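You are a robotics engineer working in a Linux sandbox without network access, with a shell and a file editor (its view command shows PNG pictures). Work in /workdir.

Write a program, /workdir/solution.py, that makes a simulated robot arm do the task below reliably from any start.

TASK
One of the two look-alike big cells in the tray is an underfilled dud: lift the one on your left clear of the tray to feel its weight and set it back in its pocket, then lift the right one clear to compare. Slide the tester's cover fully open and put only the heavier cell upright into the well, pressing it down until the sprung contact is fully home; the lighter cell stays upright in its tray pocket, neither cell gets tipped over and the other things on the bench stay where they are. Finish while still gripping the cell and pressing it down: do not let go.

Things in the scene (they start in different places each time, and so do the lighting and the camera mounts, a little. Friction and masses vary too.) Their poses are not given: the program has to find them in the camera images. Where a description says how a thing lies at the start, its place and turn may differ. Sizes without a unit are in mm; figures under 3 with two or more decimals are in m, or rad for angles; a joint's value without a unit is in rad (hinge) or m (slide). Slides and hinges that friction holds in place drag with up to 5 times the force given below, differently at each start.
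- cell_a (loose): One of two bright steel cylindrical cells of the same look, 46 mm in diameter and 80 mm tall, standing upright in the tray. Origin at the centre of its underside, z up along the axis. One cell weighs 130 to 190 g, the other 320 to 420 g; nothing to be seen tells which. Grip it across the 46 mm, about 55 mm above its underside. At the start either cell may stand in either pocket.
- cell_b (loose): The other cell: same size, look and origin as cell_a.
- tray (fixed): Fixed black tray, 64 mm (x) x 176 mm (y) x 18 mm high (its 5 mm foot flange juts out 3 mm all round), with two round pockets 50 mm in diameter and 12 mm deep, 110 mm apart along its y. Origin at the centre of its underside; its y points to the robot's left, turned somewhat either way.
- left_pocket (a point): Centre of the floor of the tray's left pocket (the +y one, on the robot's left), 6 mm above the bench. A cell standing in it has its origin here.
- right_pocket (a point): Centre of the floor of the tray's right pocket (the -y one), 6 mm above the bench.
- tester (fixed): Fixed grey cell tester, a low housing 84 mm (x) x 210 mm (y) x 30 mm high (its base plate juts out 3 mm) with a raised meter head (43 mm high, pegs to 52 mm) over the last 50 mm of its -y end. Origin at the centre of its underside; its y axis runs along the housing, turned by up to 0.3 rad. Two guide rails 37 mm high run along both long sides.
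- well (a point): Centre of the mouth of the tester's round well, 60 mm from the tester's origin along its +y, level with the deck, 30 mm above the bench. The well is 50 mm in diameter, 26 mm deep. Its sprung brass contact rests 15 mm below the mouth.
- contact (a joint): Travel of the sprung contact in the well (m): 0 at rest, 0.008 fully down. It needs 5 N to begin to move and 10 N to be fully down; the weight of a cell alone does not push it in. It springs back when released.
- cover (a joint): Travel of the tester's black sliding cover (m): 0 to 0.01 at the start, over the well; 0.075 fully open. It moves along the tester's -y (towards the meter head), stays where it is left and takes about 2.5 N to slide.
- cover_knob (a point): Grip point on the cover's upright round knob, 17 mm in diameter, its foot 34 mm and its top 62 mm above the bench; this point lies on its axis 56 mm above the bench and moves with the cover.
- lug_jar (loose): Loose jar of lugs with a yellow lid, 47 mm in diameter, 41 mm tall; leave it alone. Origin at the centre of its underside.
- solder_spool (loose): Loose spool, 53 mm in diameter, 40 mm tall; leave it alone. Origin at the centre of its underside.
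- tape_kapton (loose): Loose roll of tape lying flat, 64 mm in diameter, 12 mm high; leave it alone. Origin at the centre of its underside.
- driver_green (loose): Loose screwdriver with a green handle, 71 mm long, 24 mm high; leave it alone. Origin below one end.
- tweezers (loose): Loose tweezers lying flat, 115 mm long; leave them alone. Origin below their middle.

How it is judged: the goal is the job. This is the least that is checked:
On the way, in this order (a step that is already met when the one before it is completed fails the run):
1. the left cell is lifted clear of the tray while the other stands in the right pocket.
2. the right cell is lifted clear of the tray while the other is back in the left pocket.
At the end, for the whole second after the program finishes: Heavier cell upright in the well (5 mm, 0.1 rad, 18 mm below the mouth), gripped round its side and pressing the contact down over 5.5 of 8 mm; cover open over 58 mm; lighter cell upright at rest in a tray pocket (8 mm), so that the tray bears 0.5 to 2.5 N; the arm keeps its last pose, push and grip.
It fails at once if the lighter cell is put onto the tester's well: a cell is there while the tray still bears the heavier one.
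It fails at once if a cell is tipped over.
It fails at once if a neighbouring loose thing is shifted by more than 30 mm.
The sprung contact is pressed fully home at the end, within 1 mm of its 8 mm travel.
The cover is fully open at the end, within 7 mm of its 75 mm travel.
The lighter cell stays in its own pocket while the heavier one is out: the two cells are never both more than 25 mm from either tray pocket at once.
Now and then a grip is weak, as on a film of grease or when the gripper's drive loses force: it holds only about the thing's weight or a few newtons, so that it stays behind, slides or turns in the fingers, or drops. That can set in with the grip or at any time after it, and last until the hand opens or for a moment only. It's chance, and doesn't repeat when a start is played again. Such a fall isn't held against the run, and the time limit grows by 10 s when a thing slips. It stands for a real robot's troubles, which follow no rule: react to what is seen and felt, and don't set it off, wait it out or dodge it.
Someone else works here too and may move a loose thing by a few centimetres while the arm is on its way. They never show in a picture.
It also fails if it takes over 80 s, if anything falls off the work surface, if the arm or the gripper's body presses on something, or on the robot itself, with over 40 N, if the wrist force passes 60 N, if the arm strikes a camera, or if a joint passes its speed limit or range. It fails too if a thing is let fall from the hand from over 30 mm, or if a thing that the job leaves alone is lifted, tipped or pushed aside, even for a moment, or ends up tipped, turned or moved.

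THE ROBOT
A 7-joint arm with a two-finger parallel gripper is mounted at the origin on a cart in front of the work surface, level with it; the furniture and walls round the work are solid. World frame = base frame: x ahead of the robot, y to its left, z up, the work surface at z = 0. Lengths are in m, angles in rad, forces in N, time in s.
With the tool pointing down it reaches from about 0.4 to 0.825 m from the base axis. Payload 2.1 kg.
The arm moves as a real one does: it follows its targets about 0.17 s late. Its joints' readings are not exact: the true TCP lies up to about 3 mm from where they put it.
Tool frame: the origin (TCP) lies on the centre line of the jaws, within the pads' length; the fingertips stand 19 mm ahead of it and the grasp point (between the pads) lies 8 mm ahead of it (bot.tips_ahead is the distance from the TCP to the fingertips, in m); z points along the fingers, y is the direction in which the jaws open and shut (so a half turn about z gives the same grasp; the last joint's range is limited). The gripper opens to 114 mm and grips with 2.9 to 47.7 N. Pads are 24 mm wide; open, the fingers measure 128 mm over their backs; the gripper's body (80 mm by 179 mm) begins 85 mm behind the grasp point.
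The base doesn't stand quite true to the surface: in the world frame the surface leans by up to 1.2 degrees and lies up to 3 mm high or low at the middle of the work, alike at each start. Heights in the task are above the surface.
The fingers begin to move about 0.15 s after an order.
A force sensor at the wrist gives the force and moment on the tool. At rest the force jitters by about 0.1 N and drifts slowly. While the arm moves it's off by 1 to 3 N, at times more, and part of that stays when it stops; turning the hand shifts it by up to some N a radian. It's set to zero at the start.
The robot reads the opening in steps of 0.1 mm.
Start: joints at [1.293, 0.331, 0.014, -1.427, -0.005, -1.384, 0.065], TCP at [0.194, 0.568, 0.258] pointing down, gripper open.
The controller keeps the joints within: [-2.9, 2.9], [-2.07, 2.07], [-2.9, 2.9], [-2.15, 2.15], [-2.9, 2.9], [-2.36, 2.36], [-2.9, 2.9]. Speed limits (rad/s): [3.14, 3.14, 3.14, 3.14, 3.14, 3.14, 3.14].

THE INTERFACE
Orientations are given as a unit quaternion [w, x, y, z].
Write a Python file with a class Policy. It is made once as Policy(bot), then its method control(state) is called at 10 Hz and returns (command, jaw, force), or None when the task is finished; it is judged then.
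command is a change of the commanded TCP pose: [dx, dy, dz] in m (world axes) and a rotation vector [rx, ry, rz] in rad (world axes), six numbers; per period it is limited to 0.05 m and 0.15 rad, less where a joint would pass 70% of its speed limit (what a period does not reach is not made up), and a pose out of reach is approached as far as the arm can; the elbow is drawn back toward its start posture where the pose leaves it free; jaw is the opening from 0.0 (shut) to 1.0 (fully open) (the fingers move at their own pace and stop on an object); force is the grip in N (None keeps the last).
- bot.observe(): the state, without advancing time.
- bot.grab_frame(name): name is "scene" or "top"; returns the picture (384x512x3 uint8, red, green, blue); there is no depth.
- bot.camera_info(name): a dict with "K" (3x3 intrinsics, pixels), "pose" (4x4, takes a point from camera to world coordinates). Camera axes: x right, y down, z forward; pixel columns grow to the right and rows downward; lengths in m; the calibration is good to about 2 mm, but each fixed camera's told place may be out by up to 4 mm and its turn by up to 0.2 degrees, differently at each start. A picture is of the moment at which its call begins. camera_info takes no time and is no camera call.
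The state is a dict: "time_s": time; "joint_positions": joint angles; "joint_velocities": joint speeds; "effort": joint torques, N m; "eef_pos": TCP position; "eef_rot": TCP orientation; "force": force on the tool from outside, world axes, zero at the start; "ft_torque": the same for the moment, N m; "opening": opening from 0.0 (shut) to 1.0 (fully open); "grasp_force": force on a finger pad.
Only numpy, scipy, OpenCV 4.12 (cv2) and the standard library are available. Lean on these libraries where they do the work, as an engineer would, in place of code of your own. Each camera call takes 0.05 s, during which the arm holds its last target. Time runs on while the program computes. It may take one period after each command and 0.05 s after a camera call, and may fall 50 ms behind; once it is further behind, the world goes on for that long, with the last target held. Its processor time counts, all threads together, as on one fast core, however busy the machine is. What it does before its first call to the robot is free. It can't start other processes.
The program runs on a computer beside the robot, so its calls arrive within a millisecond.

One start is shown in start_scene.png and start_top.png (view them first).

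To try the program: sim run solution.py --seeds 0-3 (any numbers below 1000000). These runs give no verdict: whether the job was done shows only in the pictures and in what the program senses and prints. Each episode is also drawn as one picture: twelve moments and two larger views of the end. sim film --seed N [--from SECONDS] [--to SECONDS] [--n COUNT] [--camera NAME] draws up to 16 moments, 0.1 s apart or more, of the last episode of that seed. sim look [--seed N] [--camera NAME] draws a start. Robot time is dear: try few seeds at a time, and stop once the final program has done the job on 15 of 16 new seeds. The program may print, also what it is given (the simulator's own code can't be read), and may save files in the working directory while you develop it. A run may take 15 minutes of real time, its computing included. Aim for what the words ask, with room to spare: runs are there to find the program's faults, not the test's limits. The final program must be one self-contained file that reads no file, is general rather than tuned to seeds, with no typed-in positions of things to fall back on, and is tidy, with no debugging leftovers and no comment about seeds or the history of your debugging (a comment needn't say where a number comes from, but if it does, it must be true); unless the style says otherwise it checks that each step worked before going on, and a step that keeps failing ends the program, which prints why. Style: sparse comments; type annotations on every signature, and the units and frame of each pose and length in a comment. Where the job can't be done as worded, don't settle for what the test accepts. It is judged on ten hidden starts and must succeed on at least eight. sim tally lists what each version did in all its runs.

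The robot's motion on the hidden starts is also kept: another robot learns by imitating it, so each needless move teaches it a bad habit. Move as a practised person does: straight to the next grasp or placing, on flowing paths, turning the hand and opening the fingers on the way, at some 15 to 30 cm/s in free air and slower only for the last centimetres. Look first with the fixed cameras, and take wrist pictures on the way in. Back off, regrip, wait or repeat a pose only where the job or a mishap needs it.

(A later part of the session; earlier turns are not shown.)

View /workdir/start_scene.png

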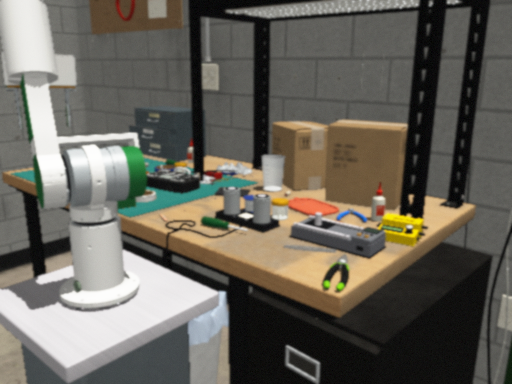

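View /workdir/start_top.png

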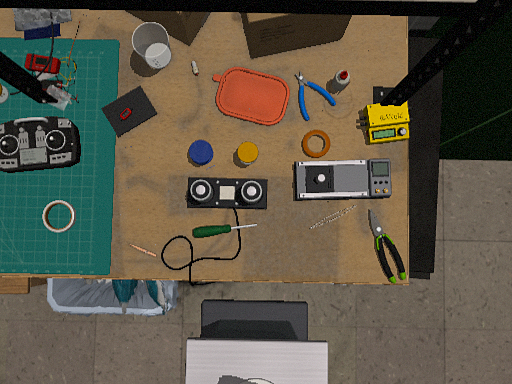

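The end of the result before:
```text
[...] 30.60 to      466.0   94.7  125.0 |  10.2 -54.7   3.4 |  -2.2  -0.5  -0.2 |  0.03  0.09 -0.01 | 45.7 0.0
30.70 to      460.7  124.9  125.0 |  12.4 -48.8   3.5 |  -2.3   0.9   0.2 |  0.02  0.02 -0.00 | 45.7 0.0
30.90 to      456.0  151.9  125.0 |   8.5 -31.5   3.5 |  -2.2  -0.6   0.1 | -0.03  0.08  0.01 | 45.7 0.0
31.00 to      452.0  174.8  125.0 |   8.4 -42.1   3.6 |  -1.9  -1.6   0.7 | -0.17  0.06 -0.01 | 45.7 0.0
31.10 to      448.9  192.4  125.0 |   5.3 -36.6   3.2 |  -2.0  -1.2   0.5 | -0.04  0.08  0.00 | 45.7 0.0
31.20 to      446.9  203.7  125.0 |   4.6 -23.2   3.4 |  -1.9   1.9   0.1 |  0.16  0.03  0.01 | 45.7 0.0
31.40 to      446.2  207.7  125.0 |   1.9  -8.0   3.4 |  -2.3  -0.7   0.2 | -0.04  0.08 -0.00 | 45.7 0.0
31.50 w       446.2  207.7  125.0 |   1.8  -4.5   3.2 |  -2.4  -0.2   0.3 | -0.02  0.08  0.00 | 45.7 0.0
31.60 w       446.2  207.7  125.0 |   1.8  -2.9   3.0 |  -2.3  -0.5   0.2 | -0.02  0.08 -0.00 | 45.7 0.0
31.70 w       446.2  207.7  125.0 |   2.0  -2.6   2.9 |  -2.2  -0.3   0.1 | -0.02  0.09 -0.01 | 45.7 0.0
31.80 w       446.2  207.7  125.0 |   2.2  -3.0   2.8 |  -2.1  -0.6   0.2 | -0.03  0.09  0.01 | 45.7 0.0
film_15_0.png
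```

```bash
cd /workdir; cat > pp.py <<'E'
import pickle,numpy as np,cv2,sys
log,pics=pickle.load(open(sys.argv[1],"rb"))
L=[]
for tag,st,t,s in pics[3:]:
    a=cv2.resize(t[60:300,100:420],None,fx=1.5,fy=1.5,interpolation=cv2.INTER_CUBIC); cv2.putText(a,"%s %.1f"%(tag,st["time_s"]),(5,20),0,.7,(255,255,0),2); L.append(a)
while len(L)%4:L.append(L[0]*0)
cv2.imwrite("T.png",np.vstack([np.hstack(L[i:i+4]) for i in range(0,len(L),4)])[...,::-1])
E
python3 pp.py log.pkl; cp log.pkl log_exp1.pkl
```

View /workdir/T.png

View /workdir/pics/film_15_0.png

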